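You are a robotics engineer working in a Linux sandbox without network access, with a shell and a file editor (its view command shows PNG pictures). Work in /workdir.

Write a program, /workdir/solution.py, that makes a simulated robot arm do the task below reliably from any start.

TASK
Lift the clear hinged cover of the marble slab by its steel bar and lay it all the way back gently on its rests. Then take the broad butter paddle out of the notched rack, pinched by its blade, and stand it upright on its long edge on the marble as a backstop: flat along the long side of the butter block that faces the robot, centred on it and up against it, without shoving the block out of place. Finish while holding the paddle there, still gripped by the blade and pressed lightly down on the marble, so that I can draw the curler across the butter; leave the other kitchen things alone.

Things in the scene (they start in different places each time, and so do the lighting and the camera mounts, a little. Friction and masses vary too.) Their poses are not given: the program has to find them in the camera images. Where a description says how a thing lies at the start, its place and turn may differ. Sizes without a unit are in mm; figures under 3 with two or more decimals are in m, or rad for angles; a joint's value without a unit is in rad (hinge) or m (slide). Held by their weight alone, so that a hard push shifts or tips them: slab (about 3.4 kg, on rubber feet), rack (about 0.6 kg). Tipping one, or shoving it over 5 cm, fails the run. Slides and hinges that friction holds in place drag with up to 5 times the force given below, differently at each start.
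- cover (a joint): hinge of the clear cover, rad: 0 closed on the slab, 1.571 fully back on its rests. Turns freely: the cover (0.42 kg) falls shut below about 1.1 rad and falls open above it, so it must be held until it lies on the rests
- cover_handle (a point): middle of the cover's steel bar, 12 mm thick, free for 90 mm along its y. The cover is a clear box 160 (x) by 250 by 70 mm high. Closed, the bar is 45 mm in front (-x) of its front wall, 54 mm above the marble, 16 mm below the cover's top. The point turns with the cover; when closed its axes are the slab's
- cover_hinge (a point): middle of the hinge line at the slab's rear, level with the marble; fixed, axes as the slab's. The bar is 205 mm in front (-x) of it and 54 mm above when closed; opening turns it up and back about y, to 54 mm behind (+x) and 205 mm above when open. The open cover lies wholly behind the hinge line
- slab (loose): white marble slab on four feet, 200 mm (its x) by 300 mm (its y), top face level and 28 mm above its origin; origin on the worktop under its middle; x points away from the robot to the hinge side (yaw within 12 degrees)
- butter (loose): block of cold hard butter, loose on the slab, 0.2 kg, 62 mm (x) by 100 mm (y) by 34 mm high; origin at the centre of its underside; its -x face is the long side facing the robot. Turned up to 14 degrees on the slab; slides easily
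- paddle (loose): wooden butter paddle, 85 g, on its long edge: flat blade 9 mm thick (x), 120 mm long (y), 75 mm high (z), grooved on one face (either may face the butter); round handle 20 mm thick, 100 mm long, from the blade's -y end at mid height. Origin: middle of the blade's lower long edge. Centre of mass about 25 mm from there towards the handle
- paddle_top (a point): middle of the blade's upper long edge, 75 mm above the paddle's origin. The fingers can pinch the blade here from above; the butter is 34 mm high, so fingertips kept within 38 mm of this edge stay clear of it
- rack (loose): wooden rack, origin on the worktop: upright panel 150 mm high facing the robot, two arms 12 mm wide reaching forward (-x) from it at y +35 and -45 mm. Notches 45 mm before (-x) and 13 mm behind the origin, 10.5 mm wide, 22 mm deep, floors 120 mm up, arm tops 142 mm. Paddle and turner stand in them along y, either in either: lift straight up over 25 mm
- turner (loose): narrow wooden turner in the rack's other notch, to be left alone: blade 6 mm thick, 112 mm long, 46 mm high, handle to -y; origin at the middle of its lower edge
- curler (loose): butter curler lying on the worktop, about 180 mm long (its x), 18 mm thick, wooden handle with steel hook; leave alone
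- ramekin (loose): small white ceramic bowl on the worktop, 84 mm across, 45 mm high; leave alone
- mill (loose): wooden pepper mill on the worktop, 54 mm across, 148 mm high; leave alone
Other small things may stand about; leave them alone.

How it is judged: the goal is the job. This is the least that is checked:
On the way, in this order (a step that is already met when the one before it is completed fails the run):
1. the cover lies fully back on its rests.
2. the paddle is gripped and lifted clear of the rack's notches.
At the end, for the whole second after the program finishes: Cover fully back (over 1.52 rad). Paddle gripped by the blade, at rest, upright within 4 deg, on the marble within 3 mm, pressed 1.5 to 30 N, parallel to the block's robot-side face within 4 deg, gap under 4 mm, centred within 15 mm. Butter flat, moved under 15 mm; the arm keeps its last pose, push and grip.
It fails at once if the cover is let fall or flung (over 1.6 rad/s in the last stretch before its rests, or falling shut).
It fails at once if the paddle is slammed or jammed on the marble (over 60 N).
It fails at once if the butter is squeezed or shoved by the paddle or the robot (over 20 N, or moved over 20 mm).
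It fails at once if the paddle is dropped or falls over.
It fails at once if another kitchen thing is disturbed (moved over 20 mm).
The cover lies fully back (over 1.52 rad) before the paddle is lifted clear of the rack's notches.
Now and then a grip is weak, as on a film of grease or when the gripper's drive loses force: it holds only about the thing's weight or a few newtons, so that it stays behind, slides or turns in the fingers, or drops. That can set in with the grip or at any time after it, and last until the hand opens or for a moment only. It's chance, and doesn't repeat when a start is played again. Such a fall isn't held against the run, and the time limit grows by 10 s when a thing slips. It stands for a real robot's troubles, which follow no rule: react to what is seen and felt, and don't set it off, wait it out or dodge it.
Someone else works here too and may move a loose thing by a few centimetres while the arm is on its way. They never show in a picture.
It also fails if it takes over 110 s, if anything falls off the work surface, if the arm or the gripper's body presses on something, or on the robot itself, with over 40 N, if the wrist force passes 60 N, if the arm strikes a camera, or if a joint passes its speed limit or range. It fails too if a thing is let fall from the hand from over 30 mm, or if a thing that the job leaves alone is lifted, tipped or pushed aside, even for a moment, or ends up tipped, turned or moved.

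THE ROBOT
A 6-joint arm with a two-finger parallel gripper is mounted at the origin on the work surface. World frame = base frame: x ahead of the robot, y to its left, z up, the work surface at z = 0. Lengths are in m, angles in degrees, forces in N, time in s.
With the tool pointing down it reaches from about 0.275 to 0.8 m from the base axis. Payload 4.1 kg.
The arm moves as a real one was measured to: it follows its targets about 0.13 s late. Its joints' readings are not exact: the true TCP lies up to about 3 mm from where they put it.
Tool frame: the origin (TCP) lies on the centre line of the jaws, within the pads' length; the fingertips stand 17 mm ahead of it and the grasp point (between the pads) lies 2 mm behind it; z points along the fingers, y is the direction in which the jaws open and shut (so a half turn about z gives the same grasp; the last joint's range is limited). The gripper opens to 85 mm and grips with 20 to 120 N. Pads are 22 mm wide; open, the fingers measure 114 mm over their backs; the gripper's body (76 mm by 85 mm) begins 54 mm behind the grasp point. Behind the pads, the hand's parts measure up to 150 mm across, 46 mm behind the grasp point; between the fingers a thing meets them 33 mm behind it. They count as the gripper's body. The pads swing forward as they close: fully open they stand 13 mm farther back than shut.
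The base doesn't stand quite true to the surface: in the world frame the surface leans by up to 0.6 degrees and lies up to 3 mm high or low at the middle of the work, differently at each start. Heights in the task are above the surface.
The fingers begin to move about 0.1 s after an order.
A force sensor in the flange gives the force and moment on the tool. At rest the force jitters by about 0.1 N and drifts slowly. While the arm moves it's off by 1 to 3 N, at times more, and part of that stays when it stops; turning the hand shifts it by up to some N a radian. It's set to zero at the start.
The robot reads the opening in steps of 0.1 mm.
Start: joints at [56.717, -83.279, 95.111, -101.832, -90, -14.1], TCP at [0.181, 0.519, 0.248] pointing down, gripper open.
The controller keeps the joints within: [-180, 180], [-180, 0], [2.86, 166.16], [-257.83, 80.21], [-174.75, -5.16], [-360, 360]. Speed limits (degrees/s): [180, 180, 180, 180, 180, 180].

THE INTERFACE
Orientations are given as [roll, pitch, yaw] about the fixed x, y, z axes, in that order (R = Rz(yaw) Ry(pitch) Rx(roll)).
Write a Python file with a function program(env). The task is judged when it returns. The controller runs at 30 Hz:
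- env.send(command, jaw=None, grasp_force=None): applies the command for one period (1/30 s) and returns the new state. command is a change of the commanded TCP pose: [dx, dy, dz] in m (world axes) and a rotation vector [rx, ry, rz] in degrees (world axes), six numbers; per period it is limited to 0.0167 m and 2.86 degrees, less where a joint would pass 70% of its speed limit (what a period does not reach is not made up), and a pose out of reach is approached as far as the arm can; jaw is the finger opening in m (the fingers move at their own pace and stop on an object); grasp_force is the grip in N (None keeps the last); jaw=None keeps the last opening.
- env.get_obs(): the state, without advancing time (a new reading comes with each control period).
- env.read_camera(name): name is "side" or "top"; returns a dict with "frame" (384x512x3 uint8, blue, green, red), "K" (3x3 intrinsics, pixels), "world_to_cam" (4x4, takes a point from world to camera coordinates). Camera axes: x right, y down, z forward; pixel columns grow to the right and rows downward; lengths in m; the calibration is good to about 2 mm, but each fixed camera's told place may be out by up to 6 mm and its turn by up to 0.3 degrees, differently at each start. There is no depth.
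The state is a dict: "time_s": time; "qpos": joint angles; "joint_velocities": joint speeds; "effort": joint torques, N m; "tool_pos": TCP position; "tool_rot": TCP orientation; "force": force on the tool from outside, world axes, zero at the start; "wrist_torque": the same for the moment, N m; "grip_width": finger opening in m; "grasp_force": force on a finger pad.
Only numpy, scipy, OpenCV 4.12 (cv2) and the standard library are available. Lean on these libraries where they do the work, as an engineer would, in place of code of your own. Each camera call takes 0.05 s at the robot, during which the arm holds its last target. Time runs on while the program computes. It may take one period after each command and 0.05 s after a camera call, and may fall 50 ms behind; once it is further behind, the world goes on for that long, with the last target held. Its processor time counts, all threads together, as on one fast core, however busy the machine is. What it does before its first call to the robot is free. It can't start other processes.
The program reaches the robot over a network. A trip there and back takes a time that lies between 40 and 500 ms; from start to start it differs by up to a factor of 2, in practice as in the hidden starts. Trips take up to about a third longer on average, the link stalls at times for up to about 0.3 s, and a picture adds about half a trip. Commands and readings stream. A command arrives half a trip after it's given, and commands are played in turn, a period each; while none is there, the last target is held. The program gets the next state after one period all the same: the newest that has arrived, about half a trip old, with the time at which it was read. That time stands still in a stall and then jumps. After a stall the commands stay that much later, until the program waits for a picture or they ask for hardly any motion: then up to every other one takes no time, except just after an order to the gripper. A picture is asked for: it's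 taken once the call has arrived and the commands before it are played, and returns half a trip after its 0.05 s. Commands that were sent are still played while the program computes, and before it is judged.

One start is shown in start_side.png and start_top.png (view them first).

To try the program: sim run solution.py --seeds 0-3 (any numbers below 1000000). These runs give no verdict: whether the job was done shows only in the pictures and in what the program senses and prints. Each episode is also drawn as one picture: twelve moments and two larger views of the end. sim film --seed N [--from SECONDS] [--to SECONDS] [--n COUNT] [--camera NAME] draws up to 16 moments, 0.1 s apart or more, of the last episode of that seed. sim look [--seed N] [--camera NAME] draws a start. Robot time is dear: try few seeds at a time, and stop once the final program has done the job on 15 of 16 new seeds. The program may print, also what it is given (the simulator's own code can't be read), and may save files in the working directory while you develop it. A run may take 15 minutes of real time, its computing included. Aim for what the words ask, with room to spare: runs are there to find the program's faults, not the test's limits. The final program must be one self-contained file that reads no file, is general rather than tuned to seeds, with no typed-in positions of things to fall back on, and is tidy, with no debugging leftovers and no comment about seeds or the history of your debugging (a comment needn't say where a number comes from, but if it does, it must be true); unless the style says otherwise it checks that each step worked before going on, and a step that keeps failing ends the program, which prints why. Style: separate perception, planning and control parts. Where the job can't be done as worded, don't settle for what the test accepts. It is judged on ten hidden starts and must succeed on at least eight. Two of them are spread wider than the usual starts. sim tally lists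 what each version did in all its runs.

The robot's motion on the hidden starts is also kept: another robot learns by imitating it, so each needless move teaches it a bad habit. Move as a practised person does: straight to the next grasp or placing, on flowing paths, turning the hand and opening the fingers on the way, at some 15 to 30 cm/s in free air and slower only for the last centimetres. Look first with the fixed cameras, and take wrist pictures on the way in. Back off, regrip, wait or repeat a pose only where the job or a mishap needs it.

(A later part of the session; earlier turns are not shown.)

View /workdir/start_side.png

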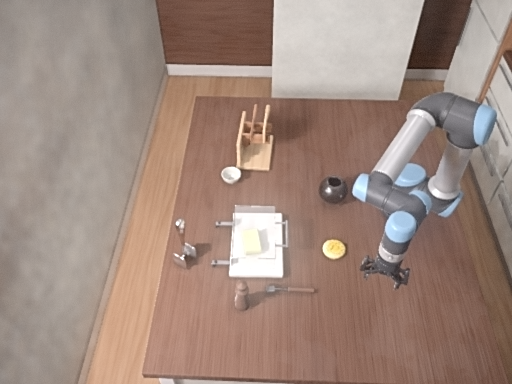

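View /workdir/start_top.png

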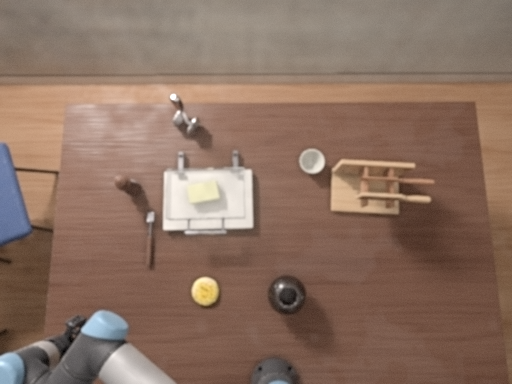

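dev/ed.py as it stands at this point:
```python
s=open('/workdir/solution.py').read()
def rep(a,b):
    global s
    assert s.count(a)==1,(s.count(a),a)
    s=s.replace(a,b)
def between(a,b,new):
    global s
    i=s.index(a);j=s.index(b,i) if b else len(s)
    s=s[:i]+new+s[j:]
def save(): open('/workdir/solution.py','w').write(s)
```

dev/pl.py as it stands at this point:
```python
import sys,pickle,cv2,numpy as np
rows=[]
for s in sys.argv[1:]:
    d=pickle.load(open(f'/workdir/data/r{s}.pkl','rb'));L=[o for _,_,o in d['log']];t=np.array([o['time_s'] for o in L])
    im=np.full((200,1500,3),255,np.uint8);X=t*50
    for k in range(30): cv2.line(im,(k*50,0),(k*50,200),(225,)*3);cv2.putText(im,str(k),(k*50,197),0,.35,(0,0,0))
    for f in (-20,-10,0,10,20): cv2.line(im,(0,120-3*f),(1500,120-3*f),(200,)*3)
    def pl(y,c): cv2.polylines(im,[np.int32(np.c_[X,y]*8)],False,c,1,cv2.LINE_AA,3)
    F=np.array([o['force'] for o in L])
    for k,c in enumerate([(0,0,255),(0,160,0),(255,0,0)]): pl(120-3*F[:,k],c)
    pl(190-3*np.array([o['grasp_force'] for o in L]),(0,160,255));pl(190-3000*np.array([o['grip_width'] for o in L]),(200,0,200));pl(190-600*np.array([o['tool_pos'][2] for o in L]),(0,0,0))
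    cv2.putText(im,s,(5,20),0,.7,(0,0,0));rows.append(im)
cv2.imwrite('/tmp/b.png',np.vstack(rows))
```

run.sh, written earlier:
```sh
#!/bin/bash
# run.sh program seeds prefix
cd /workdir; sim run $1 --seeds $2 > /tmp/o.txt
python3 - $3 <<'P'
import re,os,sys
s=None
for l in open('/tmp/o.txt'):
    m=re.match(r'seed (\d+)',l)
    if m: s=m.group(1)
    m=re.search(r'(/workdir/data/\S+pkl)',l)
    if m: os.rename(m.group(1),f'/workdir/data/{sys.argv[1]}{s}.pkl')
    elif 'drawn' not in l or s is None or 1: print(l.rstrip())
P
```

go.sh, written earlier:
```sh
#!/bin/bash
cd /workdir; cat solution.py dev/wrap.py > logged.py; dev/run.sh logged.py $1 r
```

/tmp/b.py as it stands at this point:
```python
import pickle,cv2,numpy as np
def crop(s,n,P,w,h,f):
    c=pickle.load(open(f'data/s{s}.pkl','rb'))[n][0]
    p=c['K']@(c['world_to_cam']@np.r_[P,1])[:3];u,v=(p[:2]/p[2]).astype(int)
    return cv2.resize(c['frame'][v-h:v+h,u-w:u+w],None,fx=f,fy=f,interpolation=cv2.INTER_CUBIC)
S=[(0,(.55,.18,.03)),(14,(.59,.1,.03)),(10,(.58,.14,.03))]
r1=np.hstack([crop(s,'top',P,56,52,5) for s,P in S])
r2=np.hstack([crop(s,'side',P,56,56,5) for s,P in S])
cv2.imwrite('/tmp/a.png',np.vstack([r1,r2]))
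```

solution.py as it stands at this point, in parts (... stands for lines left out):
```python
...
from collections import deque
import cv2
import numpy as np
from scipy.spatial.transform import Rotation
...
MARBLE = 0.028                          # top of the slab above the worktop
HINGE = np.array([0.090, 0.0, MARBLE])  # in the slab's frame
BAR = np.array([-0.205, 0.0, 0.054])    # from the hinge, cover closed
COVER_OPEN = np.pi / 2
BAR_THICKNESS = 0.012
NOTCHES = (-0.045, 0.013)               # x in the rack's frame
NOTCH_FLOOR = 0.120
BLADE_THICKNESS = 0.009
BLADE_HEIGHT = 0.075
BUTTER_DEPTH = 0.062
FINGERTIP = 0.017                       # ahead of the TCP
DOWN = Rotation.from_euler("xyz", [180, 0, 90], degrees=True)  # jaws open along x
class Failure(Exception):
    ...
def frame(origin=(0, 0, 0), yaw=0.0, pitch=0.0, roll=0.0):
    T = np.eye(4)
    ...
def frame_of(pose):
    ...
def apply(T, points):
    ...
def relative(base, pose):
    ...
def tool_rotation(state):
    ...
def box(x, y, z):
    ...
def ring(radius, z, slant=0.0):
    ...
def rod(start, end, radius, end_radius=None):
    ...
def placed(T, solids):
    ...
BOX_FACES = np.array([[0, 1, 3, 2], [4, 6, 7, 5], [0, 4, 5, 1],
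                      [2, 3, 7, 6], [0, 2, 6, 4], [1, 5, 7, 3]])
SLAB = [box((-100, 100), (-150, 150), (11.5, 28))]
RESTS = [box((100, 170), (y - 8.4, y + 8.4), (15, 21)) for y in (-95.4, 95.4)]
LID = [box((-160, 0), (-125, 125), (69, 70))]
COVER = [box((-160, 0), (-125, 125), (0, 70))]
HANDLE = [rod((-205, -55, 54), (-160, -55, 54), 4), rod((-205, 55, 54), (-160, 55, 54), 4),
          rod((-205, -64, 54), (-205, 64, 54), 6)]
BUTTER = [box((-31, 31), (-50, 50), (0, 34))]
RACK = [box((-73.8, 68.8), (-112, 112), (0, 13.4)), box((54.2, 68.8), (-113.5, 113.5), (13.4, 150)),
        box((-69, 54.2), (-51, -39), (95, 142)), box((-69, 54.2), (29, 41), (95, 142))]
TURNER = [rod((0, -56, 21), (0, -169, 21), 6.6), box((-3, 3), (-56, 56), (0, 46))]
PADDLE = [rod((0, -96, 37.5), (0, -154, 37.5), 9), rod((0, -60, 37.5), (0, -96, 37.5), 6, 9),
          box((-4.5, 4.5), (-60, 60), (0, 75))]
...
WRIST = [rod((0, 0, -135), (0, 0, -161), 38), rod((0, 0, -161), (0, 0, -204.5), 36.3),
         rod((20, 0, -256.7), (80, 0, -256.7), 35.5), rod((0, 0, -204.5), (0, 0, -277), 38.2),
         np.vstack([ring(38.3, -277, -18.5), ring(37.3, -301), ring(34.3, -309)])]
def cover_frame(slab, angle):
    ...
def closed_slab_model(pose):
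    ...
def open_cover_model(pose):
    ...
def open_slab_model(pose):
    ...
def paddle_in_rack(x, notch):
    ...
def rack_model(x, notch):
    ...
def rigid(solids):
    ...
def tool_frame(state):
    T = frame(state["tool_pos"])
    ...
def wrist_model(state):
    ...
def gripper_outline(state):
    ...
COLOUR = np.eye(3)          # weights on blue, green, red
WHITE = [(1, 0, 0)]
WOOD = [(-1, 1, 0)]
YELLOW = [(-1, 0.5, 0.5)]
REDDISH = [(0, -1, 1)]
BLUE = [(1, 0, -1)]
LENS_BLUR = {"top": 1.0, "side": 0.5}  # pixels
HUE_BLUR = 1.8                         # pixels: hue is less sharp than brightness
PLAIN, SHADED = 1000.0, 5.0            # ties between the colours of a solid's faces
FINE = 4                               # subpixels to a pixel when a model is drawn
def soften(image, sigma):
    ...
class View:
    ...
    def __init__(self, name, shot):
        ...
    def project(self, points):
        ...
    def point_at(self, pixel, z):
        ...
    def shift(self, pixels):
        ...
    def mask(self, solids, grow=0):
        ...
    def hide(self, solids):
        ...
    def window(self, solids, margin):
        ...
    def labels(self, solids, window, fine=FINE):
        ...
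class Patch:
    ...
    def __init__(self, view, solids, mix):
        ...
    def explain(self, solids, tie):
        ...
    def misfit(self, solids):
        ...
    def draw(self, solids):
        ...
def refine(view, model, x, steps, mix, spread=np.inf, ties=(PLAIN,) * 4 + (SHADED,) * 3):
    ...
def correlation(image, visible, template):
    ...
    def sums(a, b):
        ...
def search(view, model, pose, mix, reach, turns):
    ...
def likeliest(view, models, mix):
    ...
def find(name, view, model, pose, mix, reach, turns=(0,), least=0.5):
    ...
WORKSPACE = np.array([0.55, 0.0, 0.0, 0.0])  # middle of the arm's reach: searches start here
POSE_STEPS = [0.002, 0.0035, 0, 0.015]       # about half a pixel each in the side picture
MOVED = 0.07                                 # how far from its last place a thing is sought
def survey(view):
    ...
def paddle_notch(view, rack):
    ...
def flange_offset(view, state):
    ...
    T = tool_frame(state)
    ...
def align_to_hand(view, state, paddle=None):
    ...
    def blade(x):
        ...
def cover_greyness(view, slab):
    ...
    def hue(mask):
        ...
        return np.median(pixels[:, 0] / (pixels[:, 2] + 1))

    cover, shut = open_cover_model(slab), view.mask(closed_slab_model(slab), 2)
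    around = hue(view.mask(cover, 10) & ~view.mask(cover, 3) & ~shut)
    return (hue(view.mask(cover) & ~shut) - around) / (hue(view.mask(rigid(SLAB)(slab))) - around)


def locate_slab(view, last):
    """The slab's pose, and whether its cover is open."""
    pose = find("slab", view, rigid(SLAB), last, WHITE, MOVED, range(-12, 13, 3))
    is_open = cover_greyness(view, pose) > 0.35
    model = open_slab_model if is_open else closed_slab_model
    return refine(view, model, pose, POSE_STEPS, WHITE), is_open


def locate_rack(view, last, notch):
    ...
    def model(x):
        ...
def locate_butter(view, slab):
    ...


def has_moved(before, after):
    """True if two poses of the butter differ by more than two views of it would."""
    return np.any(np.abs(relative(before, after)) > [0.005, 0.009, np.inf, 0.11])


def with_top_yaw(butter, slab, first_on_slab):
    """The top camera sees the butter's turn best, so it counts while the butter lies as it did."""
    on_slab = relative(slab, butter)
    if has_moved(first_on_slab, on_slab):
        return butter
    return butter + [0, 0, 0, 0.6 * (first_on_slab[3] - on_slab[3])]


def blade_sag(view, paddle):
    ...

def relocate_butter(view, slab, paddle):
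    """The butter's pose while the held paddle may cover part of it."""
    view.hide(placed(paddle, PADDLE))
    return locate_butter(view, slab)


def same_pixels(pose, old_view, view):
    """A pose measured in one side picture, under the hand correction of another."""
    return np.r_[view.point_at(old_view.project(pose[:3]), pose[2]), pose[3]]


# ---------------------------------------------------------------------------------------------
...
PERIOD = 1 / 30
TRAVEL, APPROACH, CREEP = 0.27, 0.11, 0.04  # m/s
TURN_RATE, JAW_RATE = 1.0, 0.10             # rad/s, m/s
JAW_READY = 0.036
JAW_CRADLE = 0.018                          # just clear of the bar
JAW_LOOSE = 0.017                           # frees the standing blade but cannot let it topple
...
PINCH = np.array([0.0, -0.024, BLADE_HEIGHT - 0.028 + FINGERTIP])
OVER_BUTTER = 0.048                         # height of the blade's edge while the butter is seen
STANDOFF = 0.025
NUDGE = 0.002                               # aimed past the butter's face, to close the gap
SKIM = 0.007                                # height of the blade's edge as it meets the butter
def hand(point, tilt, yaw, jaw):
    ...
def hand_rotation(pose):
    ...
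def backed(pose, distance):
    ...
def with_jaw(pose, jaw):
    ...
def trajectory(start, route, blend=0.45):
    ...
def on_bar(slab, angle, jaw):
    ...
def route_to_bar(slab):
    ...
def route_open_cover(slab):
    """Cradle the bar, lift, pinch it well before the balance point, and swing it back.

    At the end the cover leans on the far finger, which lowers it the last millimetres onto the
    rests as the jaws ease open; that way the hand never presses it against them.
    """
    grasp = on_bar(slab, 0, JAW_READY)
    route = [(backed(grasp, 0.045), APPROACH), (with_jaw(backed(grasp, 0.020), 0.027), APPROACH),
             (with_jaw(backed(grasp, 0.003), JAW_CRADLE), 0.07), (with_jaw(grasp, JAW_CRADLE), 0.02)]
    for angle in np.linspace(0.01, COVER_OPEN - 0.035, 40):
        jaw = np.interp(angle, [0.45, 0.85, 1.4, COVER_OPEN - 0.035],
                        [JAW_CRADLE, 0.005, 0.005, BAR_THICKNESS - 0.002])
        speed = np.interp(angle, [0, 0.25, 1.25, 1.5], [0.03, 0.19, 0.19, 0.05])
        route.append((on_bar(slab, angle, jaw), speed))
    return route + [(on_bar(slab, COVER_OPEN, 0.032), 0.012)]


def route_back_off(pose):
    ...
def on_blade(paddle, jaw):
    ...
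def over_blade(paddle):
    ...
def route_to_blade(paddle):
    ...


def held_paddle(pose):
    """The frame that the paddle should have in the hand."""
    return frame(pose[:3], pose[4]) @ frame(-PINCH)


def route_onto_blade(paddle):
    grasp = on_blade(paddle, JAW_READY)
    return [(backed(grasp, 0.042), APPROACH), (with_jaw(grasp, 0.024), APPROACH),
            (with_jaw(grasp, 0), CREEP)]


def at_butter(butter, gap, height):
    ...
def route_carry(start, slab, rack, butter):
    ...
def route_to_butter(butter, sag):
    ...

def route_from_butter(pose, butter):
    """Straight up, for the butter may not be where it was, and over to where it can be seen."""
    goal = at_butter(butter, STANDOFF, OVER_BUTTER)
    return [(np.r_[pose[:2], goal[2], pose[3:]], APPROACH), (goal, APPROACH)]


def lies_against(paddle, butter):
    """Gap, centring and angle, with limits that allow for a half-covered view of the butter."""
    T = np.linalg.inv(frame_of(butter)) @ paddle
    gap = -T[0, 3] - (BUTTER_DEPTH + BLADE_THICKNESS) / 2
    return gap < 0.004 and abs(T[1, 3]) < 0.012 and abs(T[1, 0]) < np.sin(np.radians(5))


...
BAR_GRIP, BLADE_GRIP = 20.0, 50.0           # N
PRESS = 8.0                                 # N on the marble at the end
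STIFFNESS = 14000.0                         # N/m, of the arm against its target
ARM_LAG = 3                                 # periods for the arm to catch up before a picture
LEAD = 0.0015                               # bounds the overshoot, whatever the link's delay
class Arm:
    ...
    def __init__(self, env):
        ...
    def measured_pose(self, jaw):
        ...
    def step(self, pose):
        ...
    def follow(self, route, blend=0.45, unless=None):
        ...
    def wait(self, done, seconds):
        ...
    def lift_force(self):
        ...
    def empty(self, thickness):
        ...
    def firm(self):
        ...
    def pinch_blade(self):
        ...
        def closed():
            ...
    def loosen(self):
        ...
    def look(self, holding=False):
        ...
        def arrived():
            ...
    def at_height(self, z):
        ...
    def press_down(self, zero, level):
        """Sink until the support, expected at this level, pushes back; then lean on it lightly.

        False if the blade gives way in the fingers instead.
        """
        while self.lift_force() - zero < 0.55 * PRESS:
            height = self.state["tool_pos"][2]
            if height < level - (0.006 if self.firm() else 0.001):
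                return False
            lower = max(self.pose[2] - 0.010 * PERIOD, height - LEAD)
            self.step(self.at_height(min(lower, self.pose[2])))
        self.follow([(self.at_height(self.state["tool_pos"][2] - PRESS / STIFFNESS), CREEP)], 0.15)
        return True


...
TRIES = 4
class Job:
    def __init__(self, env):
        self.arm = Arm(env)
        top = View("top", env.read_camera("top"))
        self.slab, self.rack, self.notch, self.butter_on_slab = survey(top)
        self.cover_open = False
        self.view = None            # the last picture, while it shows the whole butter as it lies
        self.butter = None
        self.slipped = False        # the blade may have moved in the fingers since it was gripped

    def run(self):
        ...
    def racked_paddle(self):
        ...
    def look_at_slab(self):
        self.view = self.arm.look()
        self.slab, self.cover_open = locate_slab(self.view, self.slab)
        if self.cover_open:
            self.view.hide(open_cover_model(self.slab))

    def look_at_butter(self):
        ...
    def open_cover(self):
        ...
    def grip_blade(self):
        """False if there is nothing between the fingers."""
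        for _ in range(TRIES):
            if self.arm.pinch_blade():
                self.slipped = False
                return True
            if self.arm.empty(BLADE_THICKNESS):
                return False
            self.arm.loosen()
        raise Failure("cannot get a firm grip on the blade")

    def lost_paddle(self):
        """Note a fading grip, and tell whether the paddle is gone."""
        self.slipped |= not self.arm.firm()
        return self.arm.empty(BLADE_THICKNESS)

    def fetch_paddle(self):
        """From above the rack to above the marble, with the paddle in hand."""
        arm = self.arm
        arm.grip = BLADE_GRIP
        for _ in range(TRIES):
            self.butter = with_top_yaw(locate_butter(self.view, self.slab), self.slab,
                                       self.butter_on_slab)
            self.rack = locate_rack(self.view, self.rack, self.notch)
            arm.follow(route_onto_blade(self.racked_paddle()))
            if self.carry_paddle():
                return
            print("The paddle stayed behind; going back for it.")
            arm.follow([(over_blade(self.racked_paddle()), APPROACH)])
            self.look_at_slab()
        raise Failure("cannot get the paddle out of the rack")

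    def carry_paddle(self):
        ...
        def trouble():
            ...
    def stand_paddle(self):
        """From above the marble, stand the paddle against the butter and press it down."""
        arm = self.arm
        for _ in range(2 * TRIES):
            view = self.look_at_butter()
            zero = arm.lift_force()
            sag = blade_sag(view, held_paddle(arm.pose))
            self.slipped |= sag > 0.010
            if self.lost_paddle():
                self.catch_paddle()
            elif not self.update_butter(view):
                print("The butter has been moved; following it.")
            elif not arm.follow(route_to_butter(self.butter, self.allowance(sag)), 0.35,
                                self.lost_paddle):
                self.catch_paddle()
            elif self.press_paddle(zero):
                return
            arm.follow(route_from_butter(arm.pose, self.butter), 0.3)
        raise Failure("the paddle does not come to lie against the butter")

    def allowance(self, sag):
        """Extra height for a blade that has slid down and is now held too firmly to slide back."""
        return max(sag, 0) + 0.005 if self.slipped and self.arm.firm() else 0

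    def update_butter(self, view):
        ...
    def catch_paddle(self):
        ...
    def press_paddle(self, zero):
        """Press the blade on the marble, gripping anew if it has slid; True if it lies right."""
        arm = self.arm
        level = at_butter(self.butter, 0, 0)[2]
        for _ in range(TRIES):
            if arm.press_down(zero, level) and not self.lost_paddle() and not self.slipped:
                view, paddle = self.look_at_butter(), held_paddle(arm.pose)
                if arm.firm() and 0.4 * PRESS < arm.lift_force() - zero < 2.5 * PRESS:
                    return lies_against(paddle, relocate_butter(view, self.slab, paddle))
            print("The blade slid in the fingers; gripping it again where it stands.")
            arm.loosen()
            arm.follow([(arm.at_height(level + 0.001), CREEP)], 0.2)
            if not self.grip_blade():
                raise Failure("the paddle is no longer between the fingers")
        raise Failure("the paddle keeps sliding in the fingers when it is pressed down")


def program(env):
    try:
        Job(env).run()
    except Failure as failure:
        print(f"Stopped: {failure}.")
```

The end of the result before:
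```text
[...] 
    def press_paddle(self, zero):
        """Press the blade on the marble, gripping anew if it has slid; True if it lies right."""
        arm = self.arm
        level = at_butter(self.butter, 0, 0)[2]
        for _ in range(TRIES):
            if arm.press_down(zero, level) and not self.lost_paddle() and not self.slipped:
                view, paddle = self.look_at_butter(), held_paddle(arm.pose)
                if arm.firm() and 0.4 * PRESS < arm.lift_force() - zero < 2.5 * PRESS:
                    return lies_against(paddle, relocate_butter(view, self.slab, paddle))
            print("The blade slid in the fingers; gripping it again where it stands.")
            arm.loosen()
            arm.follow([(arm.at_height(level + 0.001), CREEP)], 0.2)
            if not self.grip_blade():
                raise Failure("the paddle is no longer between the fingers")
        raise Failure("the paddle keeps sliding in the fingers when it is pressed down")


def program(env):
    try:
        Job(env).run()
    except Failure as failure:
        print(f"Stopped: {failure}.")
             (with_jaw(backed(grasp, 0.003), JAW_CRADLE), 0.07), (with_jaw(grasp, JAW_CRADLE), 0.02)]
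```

```bash
cd /workdir/dev; python3 - <<'E'
from ed import *
between("def lies_against","# ----","")
rep('''def same_pixels(''','''def placing_errors(paddle, butter):
    """The gap between blade and butter, their offset along the face, and their angle."""
    T = np.linalg.inv(frame_of(butter)) @ paddle
    return -T[0, 3] - (BUTTER_DEPTH + BLADE_THICKNESS) / 2, T[1, 3], np.arcsin(T[1, 0])


def same_pixels(''')
rep('''(with_jaw(backed(grasp, 0.003), JAW_CRADLE), 0.07), (with_jaw(grasp, JAW_CRADLE), 0.02)]''','''(with_jaw(backed(grasp, 0.003), JAW_CRADLE), 0.07),
             (with_jaw(grasp, JAW_CRADLE), 0.02)]''')
between("        while self.lift_force() - zero","# ----",'''        for _ in range(round(20 / PERIOD)):
            height = self.state["tool_pos"][2]
            if self.lift_force() - zero > 0.55 * PRESS:
                return self.follow([(self.at_height(height - PRESS / STIFFNESS), CREEP)], 0.15)
            if height < level - (0.006 if self.firm() else 0.001):
                return False
            lower = max(self.pose[2] - 0.010 * PERIOD, height - LEAD)
            self.step(self.at_height(min(lower, self.pose[2])))
        raise Failure("the arm does not get down to the marble")


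''')
rep('''                view, paddle = self.look_at_butter(), held_paddle(arm.pose)
                if arm.firm() and 0.4 * PRESS < arm.lift_force() - zero < 2.5 * PRESS:
                    return lies_against(paddle, relocate_butter(view, self.slab, paddle))
''','''                view = self.look_at_butter()
                force = arm.lift_force() - zero
                if arm.firm() and 0.4 * PRESS < force < 2.5 * PRESS:
                    return self.lies_right(view, force)
''')
rep('''

def program(env):''','''
    def lies_right(self, view, force):
        """Check the result, with limits that allow for a half-covered view of the butter."""
        paddle = held_paddle(self.arm.pose)
        gap, offset, angle = placing_errors(paddle, relocate_butter(view, self.slab, paddle))
        right = gap < 0.004 and abs(offset) < 0.012 and abs(angle) < np.radians(5)
        print(f"{'Done' if right else 'Not in place'}: pressed with {force:.1f} N, "
              f"gap {gap * 1000:.1f} mm, {offset * 1000:.1f} mm off centre, "
              f"{np.degrees(angle):.1f} degrees off parallel.")
        return right


def program(env):''')
save()
E
sed -i "/spy('lies_against'/d" wrap.py
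cat > inject.py <<'E'

_inner = program
def program(env):
    G = globals(); n = dict(slab=0, butter=0); st = dict(mode=0, z=None)
    ls, wy, ob = locate_slab, with_top_yaw, route_onto_blade
    def a(v, last):
        p, o = ls(v, last); n['slab'] += 1
        return (p + [-.05, 0, 0, 0] if n['slab'] == 1 else p), o
    G['locate_slab'] = a
    G['with_top_yaw'] = lambda *k: wy(*k) + [-.02, .02, 0, .1]
    def b(p):
        if st['mode'] == 0: st['mode'] = 1; st['z'] = on_blade(p, 0)[2]
        return ob(p)
    G['route_onto_blade'] = b
    class Env:
        get_obs = staticmethod(env.get_obs); read_camera = staticmethod(env.read_camera)
        def send(s, c, jaw=None, grasp_force=None):
            if st['mode'] == 1: jaw = max(jaw, .014)
            o = dict(env.send(c, jaw=jaw, grasp_force=grasp_force))
            if st['mode'] == 1 and o['grip_width'] < .0145:
                o['grip_width'], o['grasp_force'] = .0083, 50.
                if o['tool_pos'][2] > st['z'] + .028: st['mode'] = 2; o['grip_width'] = 0.
            return o
    _inner(Env())
E
cd ..; cat solution.py dev/inject.py dev/wrap.py > logged.py; dev/run.sh logged.py 16 r; dev/go.sh 17-19;  cd dev; python3 pl.py 16 17 18 19
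```

View /tmp/b.png

```text
seed 16: stopped at 21.64 s: the force at the wrist passed 60 N (21.64 s, 0.57 s of it while the program computed)
  peaks (forces smoothed over 0.04 s; joint_speed as a share of its limit): {'wrist_N': 60.69, 'joint_speed': 0.39}
  printed:
      . locate_slab (array([ 0.575,  0.198,  0.   , -0.067]), np.False_)
    The bar slipped from the fingers.
      . locate_slab (array([ 0.5746,  0.1984,  0.    , -0.0668]), np.False_)
      . locate_slab (array([ 0.5763,  0.1984,  0.    , -0.0606]), np.True_)
      . has_moved (array([-0.0017,  0.0021,  0.    , -0.0102]), False)
      . locate_rack (array([ 0.6203, -0.1355,  0.    ,  0.0101, -0.0064,  0.0124,  0.    ]), array([-0.0012,  0.0082]))
    The grip faded while the paddle was still in the rack; gripping again.
seed 16 drawn, picture: /workdir/pics/film_44_16.png
1 run
seed 17: ran (20.62 s, 0.38 s of it while the program computed)
  peaks (forces smoothed over 0.04 s; joint_speed as a share of its limit): {'wrist_N': 16.5, 'joint_speed': 0.36}
  printed:
      . locate_slab (array([ 0.5958,  0.1553,  0.    , -0.0503]), np.False_)
      . locate_slab (array([ 0.5955,  0.1577,  0.    , -0.0524]), np.True_)
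      . has_moved (array([0.0016, 0.0012, 0.    , 0.0037]), False)
      . locate_rack (array([ 0.5194, -0.2625,  0.    , -0.0202,  0.0062, -0.0107,  0.    ]), array([ 0.0075, -0.0033]))
      . blade_sag -0.008
      . has_moved (array([-0.0001,  0.0004, -0.    ,  0.0139]), False)
    Done: pressed with 6.5 N, gap 0.7 mm, 2.9 mm off centre, 0.2 degrees off parallel.
seed 18: ran (21.43 s, 0.37 s of it while the program computed)
  peaks (forces smoothed over 0.04 s; joint_speed as a share of its limit): {'wrist_N': 15.45, 'joint_speed': 0.4}
  printed:
      . locate_slab (array([ 0.585 ,  0.2259,  0.    , -0.1741]), np.False_)
      . locate_slab (array([ 0.587 ,  0.2286,  0.    , -0.1685]), np.True_)
      . has_moved (array([-0.0006,  0.0008,  0.    ,  0.0162]), False)
      . locate_rack (array([ 0.476 , -0.2316,  0.    ,  0.0018,  0.0013, -0.0149,  0.    ]), array([-0.0018, -0.0026]))
      . blade_sag -0.004
      . has_moved (array([-0.0005,  0.0004,  0.    ,  0.0045]), False)
    The blade slid in the fingers; gripping it again where it stands.
    Done: pressed with 5.9 N, gap -1.6 mm, -0.3 mm off centre, 1.3 degrees off parallel.
seed 19: ran (19.97 s, 0.28 s of it while the program computed)
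  peaks (forces smoothed over 0.04 s; joint_speed as a share of its limit): {'wrist_N': 19.14, 'joint_speed': 0.38}
  printed:
      . locate_slab (array([ 0.5409,  0.081 ,  0.    , -0.181 ]), np.False_)
      . locate_slab (array([ 0.5423,  0.0823,  0.    , -0.1751]), np.True_)
      . has_moved (array([-0.001 ,  0.0028,  0.    ,  0.0172]), False)
      . locate_rack (array([ 0.6262, -0.2565,  0.    , -0.0677, -0.0081,  0.0005,  0.    ]), array([-0.0067, -0.0053]))
      . blade_sag 0.0
      . has_moved (array([-0.0003, -0.0004,  0.    ,  0.0007]), False)
    Done: pressed with 6.6 N, gap -1.2 mm, 3.0 mm off centre, 0.7 degrees off parallel.
seed 17 drawn, picture: /workdir/pics/film_47_17.png
seed 18 drawn, picture: /workdir/pics/film_47_18.png
seed 19 drawn, picture: /workdir/pics/film_47_19.png
3 run
```

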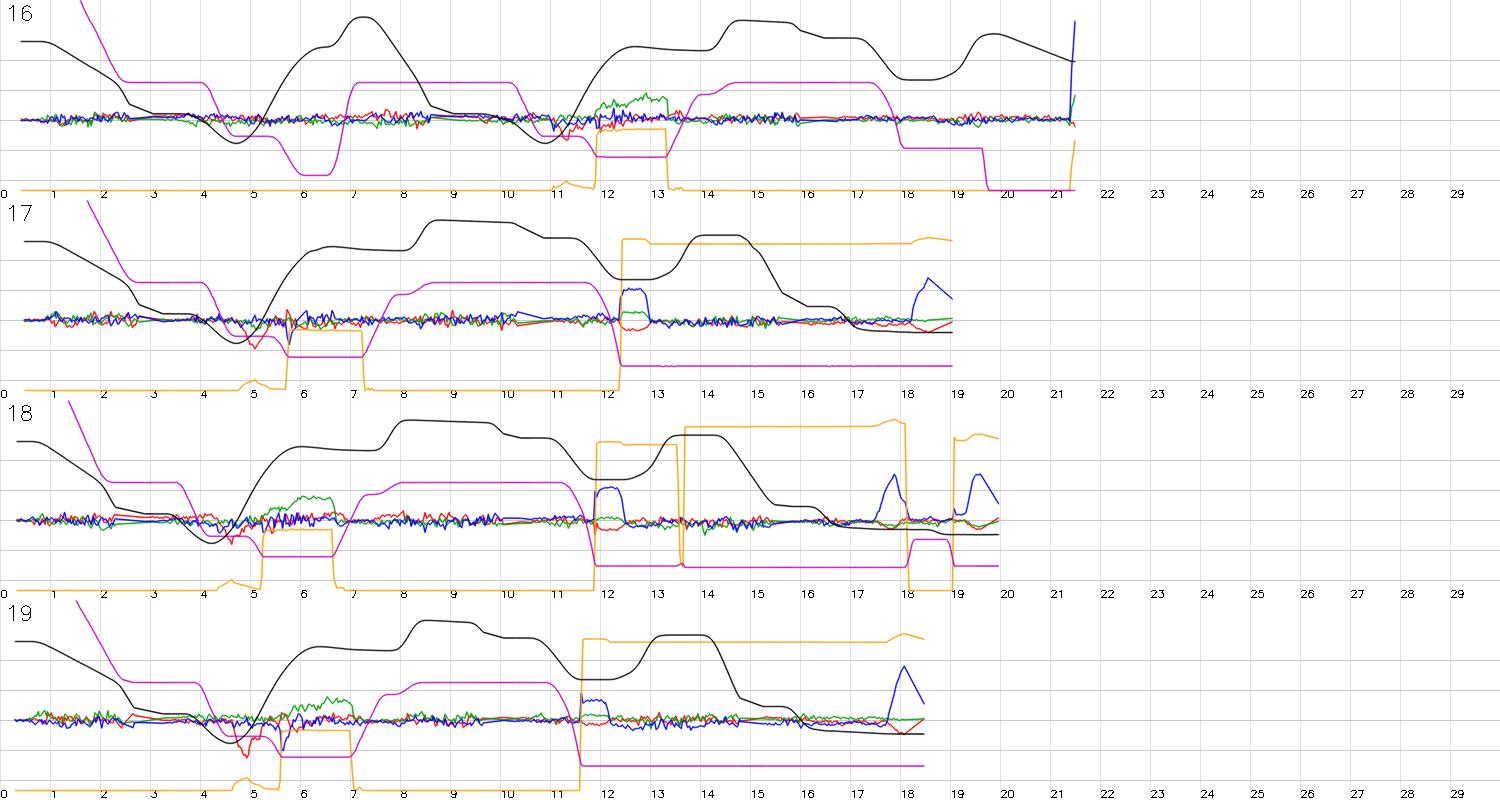

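```bash
cd /workdir/dev; python3 - <<'E'
from ed import *
rep('''    def lost_paddle(self):
        """Note a fading grip, and tell whether the paddle is gone."""
        self.slipped |= not self.arm.firm()
        return self.arm.empty(BLADE_THICKNESS)
''','''    def lost_paddle(self):
        """Note a fading grip, and tell whether the paddle has left the fingers."""
        self.slipped |= not self.arm.firm()
        self.lost |= self.arm.empty(BLADE_THICKNESS)
        return self.lost
''')
rep("                self.slipped = False\n","                self.slipped = self.lost = False\n")
rep('''        self.slipped = False        # the blade may have moved in the fingers since it was gripped
''','''        self.slipped = False        # since the last grip, the blade may have moved in the fingers
        self.lost = False           # since the last grip, the fingers were found empty
''')
rep('''[(backed(grasp, 0.042), APPROACH), (with_jaw(grasp, 0.024), APPROACH),
            (with_jaw(grasp, 0), CREEP)]''','''[(backed(grasp, 0.042), APPROACH), (with_jaw(backed(grasp, 0.004), 0.028), APPROACH),
            (with_jaw(grasp, 0.022), 0.02), (with_jaw(grasp, 0), CREEP)]''')
rep("return max(sag, 0) + 0.005 if","return np.clip(sag + 0.013, 0.008, 0.028) if")
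save()
E
cd ..; cat solution.py dev/inject.py dev/wrap.py > logged.py; dev/run.sh logged.py 16 r; cd dev; python3 pl.py 16
```

View /tmp/b.png

```text
seed 16: ran (33.25 s, 0.58 s of it while the program computed)
  peaks (forces smoothed over 0.04 s; joint_speed as a share of its limit): {'wrist_N': 15.88, 'joint_speed': 0.39}
  printed:
      . locate_slab (array([ 0.575 ,  0.1981,  0.    , -0.0668]), np.False_)
    The bar slipped from the fingers.
      . locate_slab (array([ 0.5747,  0.1986,  0.    , -0.0668]), np.False_)
      . locate_slab (array([ 0.5764,  0.1984,  0.    , -0.0607]), np.True_)
      . has_moved (array([-0.0017,  0.0021,  0.    , -0.0082]), False)
      . locate_rack (array([ 0.6202, -0.1351,  0.    ,  0.01  , -0.0071,  0.013 ,  0.    ]), array([-0.0012,  0.0086]))
    The paddle stayed behind; going back for it.
      . locate_slab (array([ 0.5767,  0.1981,  0.    , -0.0604]), np.True_)
      . has_moved (array([-0.0016,  0.0021,  0.    , -0.0103]), False)
      . locate_rack (array([ 0.6206, -0.136 , -0.    ,  0.0107, -0.007 ,  0.0124,  0.    ]), array([ 0.0004, -0.0009]))
      . blade_sag 0.0
      . has_moved (array([ 0.0152, -0.0235,  0.    , -0.1004]), True)
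    The butter has been moved; following it.
      . blade_sag 0.0
      . has_moved (array([0., 0., 0., 0.]), False)
    Done: pressed with 6.4 N, gap -1.1 mm, 4.7 mm off centre, 1.2 degrees off parallel.
seed 16 drawn, picture: /workdir/pics/film_48_16.png
1 run
```

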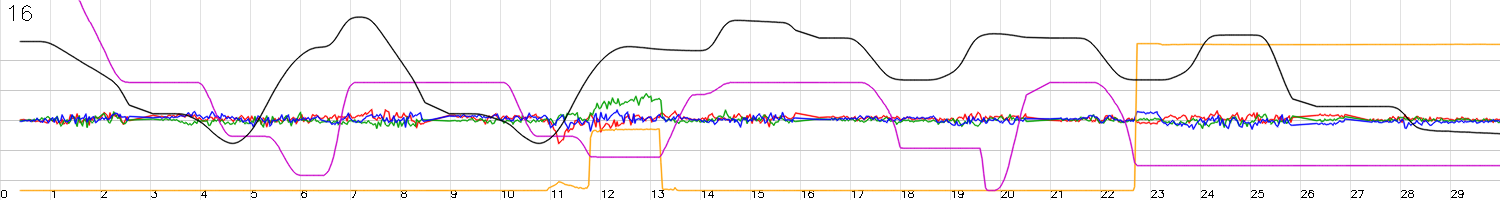

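```bash
cd /workdir; python3 - <<'E'
import pickle,numpy as np
for s in range(8,20):
    L=[o for _,_,o in pickle.load(open(f'data/r{s}.pkl','rb'))['log']];g=np.array([o['grasp_force'] for o in L]);w=np.array([o['grip_width'] for o in L])*1000
    i=np.flatnonzero((g>15)&(w>10)&(w<12.5)&(np.array([o['tool_pos'][2] for o in L])>.2))[-1]
    j=i+np.flatnonzero(g[i:i+30]>.02)[-1]
    print(s,'finger loaded until %.2f s after the pinch ends, jaws %.1f mm; hand speed then %.0f mm/s'%(L[j]['time_s']-L[i]['time_s'],w[j],1000*np.linalg.norm(L[j+2]['tool_pos']-L[j]['tool_pos'])/(L[j+2]['time_s']-L[j]['time_s']+1e-9)),g[i+1:i+14].round(1))
E
sim run solution.py --seeds 100-107
```

```text
8 finger loaded until 0.22 s after the pinch ends, jaws 17.6 mm; hand speed then 12 mm/s [4.2 0.  0.  0.8 0.4 0.4 0.4 0.  0.  0.  0.  0.  0. ]
9 finger loaded until 0.22 s after the pinch ends, jaws 17.9 mm; hand speed then 12 mm/s [11.1  0.2  1.   1.1  0.1  0.   1.1  0.   0.   0.   0.   0.   0. ]
10 finger loaded until 0.27 s after the pinch ends, jaws 19.4 mm; hand speed then 12 mm/s [8.1 0.3 0.3 0.6 0.6 0.6 0.6 0.6 0.  0.  0.  0.  0. ]
11 finger loaded until 0.03 s after the pinch ends, jaws 11.4 mm; hand speed then 27 mm/s [13.5  0.   0.   0.   0.   0.   0.   0.   0.   0.   0.   0.   0. ]
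12 finger loaded until 0.16 s after the pinch ends, jaws 16.0 mm; hand speed then 13 mm/s [5.6 0.3 0.4 0.4 0.1 0.  0.  0.  0.  0.  0.  0.  0. ]
13 finger loaded until 0.24 s after the pinch ends, jaws 17.9 mm; hand speed then 12 mm/s [12.9  0.5  0.2  0.1  0.1  0.1  0.1  0.   0.   0.   0.   0.   0. ]
14 finger loaded until 0.17 s after the pinch ends, jaws 15.5 mm; hand speed then 13 mm/s [4.3 0.4 0.4 0.4 0.4 0.  0.  0.  0.  0.  0.  0.  0. ]
15 finger loaded until 0.04 s after the pinch ends, jaws 12.0 mm; hand speed then 13 mm/s [4.1 0.7 0.7 0.7 0.7 0.7 0.7 0.7 0.7 0.  0.  0.  0. ]
16 finger loaded until 0.35 s after the pinch ends, jaws 22.6 mm; hand speed then 12 mm/s [9.4 0.5 0.3 0.4 0.4 0.2 0.4 0.2 0.2 0.9 0.1 0.  0. ]
17 finger loaded until 0.21 s after the pinch ends, jaws 17.3 mm; hand speed then 13 mm/s [4.7 0.  0.3 0.7 0.  0.7 0.  0.  0.  0.  0.  0.  0. ]
18 finger loaded until 0.23 s after the pinch ends, jaws 18.4 mm; hand speed then 12 mm/s [6.8 3.5 0.9 0.9 0.9 0.9 0.9 0.  0.  0.  0.  0.  0. ]
19 finger loaded until 0.23 s after the pinch ends, jaws 17.5 mm; hand speed then 12 mm/s [7.  0.6 0.5 0.  1.  1.  0.5 0.  0.  0.  0.  0.  0. ]
seed 100: ran (21.25 s, 0.61 s of it while the program computed)
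  peaks (forces smoothed over 0.04 s; joint_speed as a share of its limit): {'wrist_N': 17.84, 'joint_speed': 0.43}
  printed:
    Done: pressed with 6.8 N, gap -0.6 mm, 1.7 mm off centre, 0.6 degrees off parallel.
seed 101: ran (24.14 s, 0.5 s of it while the program computed)
  peaks (forces smoothed over 0.04 s; joint_speed as a share of its limit): {'wrist_N': 19.0, 'joint_speed': 0.38}
  printed:
    Done: pressed with 6.8 N, gap 0.4 mm, 0.5 mm off centre, 0.7 degrees off parallel.
seed 102: ran (22.52 s, 0.42 s of it while the program computed)
  peaks (forces smoothed over 0.04 s; joint_speed as a share of its limit): {'wrist_N': 16.19, 'joint_speed': 0.36}
  printed:
    The grip faded while the paddle was still in the rack; gripping again.
    Done: pressed with 6.6 N, gap -0.9 mm, 3.3 mm off centre, 1.2 degrees off parallel.
seed 103: ran (21.0 s, 0.46 s of it while the program computed)
  peaks (forces smoothed over 0.04 s; joint_speed as a share of its limit): {'wrist_N': 16.98, 'joint_speed': 0.37}
  printed:
    Done: pressed with 6.3 N, gap -0.3 mm, 0.1 mm off centre, -0.0 degrees off parallel.
seed 104: ran (25.03 s, 0.53 s of it while the program computed)
  peaks (forces smoothed over 0.04 s; joint_speed as a share of its limit): {'wrist_N': 17.24, 'joint_speed': 0.42}
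  printed:
    The grip faded while the paddle was still in the rack; gripping again.
    The grip faded while the paddle was still in the rack; gripping again.
    Done: pressed with 6.9 N, gap -0.6 mm, 2.5 mm off centre, 0.6 degrees off parallel.
seed 105: ran (21.69 s, 0.65 s of it while the program computed)
  peaks (forces smoothed over 0.04 s; joint_speed as a share of its limit): {'wrist_N': 17.23, 'joint_speed': 0.39}
  printed:
    Done: pressed with 5.6 N, gap 0.2 mm, 2.2 mm off centre, 0.3 degrees off parallel.
seed 106: ran (24.62 s, 0.61 s of it while the program computed)
  peaks (forces smoothed over 0.04 s; joint_speed as a share of its limit): {'wrist_N': 17.0, 'joint_speed': 0.37}
  printed:
    The grip faded while the paddle was still in the rack; gripping again.
    The grip faded while the paddle was still in the rack; gripping again.
    Done: pressed with 6.9 N, gap -0.4 mm, 2.1 mm off centre, -0.5 degrees off parallel.
seed 107: ran (27.35 s, 0.43 s of it while the program computed)
  peaks (forces smoothed over 0.04 s; joint_speed as a share of its limit): {'wrist_N': 16.06, 'joint_speed': 0.38}
  printed:
    The grip faded while the paddle was still in the rack; gripping again.
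    The grip faded while the paddle was still in the rack; gripping again.
    The blade slid in the fingers; gripping it again where it stands.
    Done: pressed with 5.8 N, gap -1.3 mm, 2.4 mm off centre, 0.0 degrees off parallel.
seed 100 drawn, picture: /workdir/pics/film_56_100.png
seed 101 drawn, picture: /workdir/pics/film_56_101.png
seed 102 drawn, picture: /workdir/pics/film_56_102.png
seed 103 drawn, picture: /workdir/pics/film_56_103.png
seed 104 drawn, picture: /workdir/pics/film_56_104.png
seed 105 drawn, picture: /workdir/pics/film_56_105.png
seed 106 drawn, picture: /workdir/pics/film_56_106.png
seed 107 drawn, picture: /workdir/pics/film_56_107.png
8 run
```

```bash
cd /workdir; python3 - <<'E'
import cv2,numpy as np
ims=[]
for s in range(100,108):
    im=cv2.imread(f'pics/film_56_{s}.png')[675:];a=im[110:370,110:480];b=im[120:380,720:990]
    x=np.hstack([a,b]);cv2.putText(x,str(s),(5,20),0,.6,(0,255,0));ims.append(x)
cv2.imwrite('/tmp/a.png',cv2.resize(np.vstack([np.hstack(ims[i:i+2]) for i in range(0,8,2)]),None,fx=1.4,fy=1.4,interpolation=cv2.INTER_CUBIC))
E
dev/go.sh 104 | grep -v '  \. '; dev/go.sh 106-107 | grep -v '  \. '; cd dev; python3 pl.py 104 106 107
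```

View /tmp/a.png

View /tmp/b.png

```text
seed 104: ran (21.15 s, 0.4 s of it while the program computed)
  peaks (forces smoothed over 0.04 s; joint_speed as a share of its limit): {'wrist_N': 17.88, 'joint_speed': 0.42}
  printed:
    Done: pressed with 5.9 N, gap -0.3 mm, 2.7 mm off centre, 0.4 degrees off parallel.
seed 104 drawn, picture: /workdir/pics/film_57_104.png
1 run
seed 106: ran (20.17 s, 0.54 s of it while the program computed)
  peaks (forces smoothed over 0.04 s; joint_speed as a share of its limit): {'wrist_N': 16.17, 'joint_speed': 0.36}
  printed:
    Done: pressed with 6.7 N, gap -0.5 mm, 1.9 mm off centre, -0.2 degrees off parallel.
seed 107: ran (23.69 s, 0.51 s of it while the program computed)
  peaks (forces smoothed over 0.04 s; joint_speed as a share of its limit): {'wrist_N': 15.77, 'joint_speed': 0.38}
  printed:
    The blade slid in the fingers; gripping it again where it stands.
    Done: pressed with 6.3 N, gap -1.7 mm, 2.6 mm off centre, -0.1 degrees off parallel.
seed 106 drawn, picture: /workdir/pics/film_59_106.png
seed 107 drawn, picture: /workdir/pics/film_59_107.png
2 run
```

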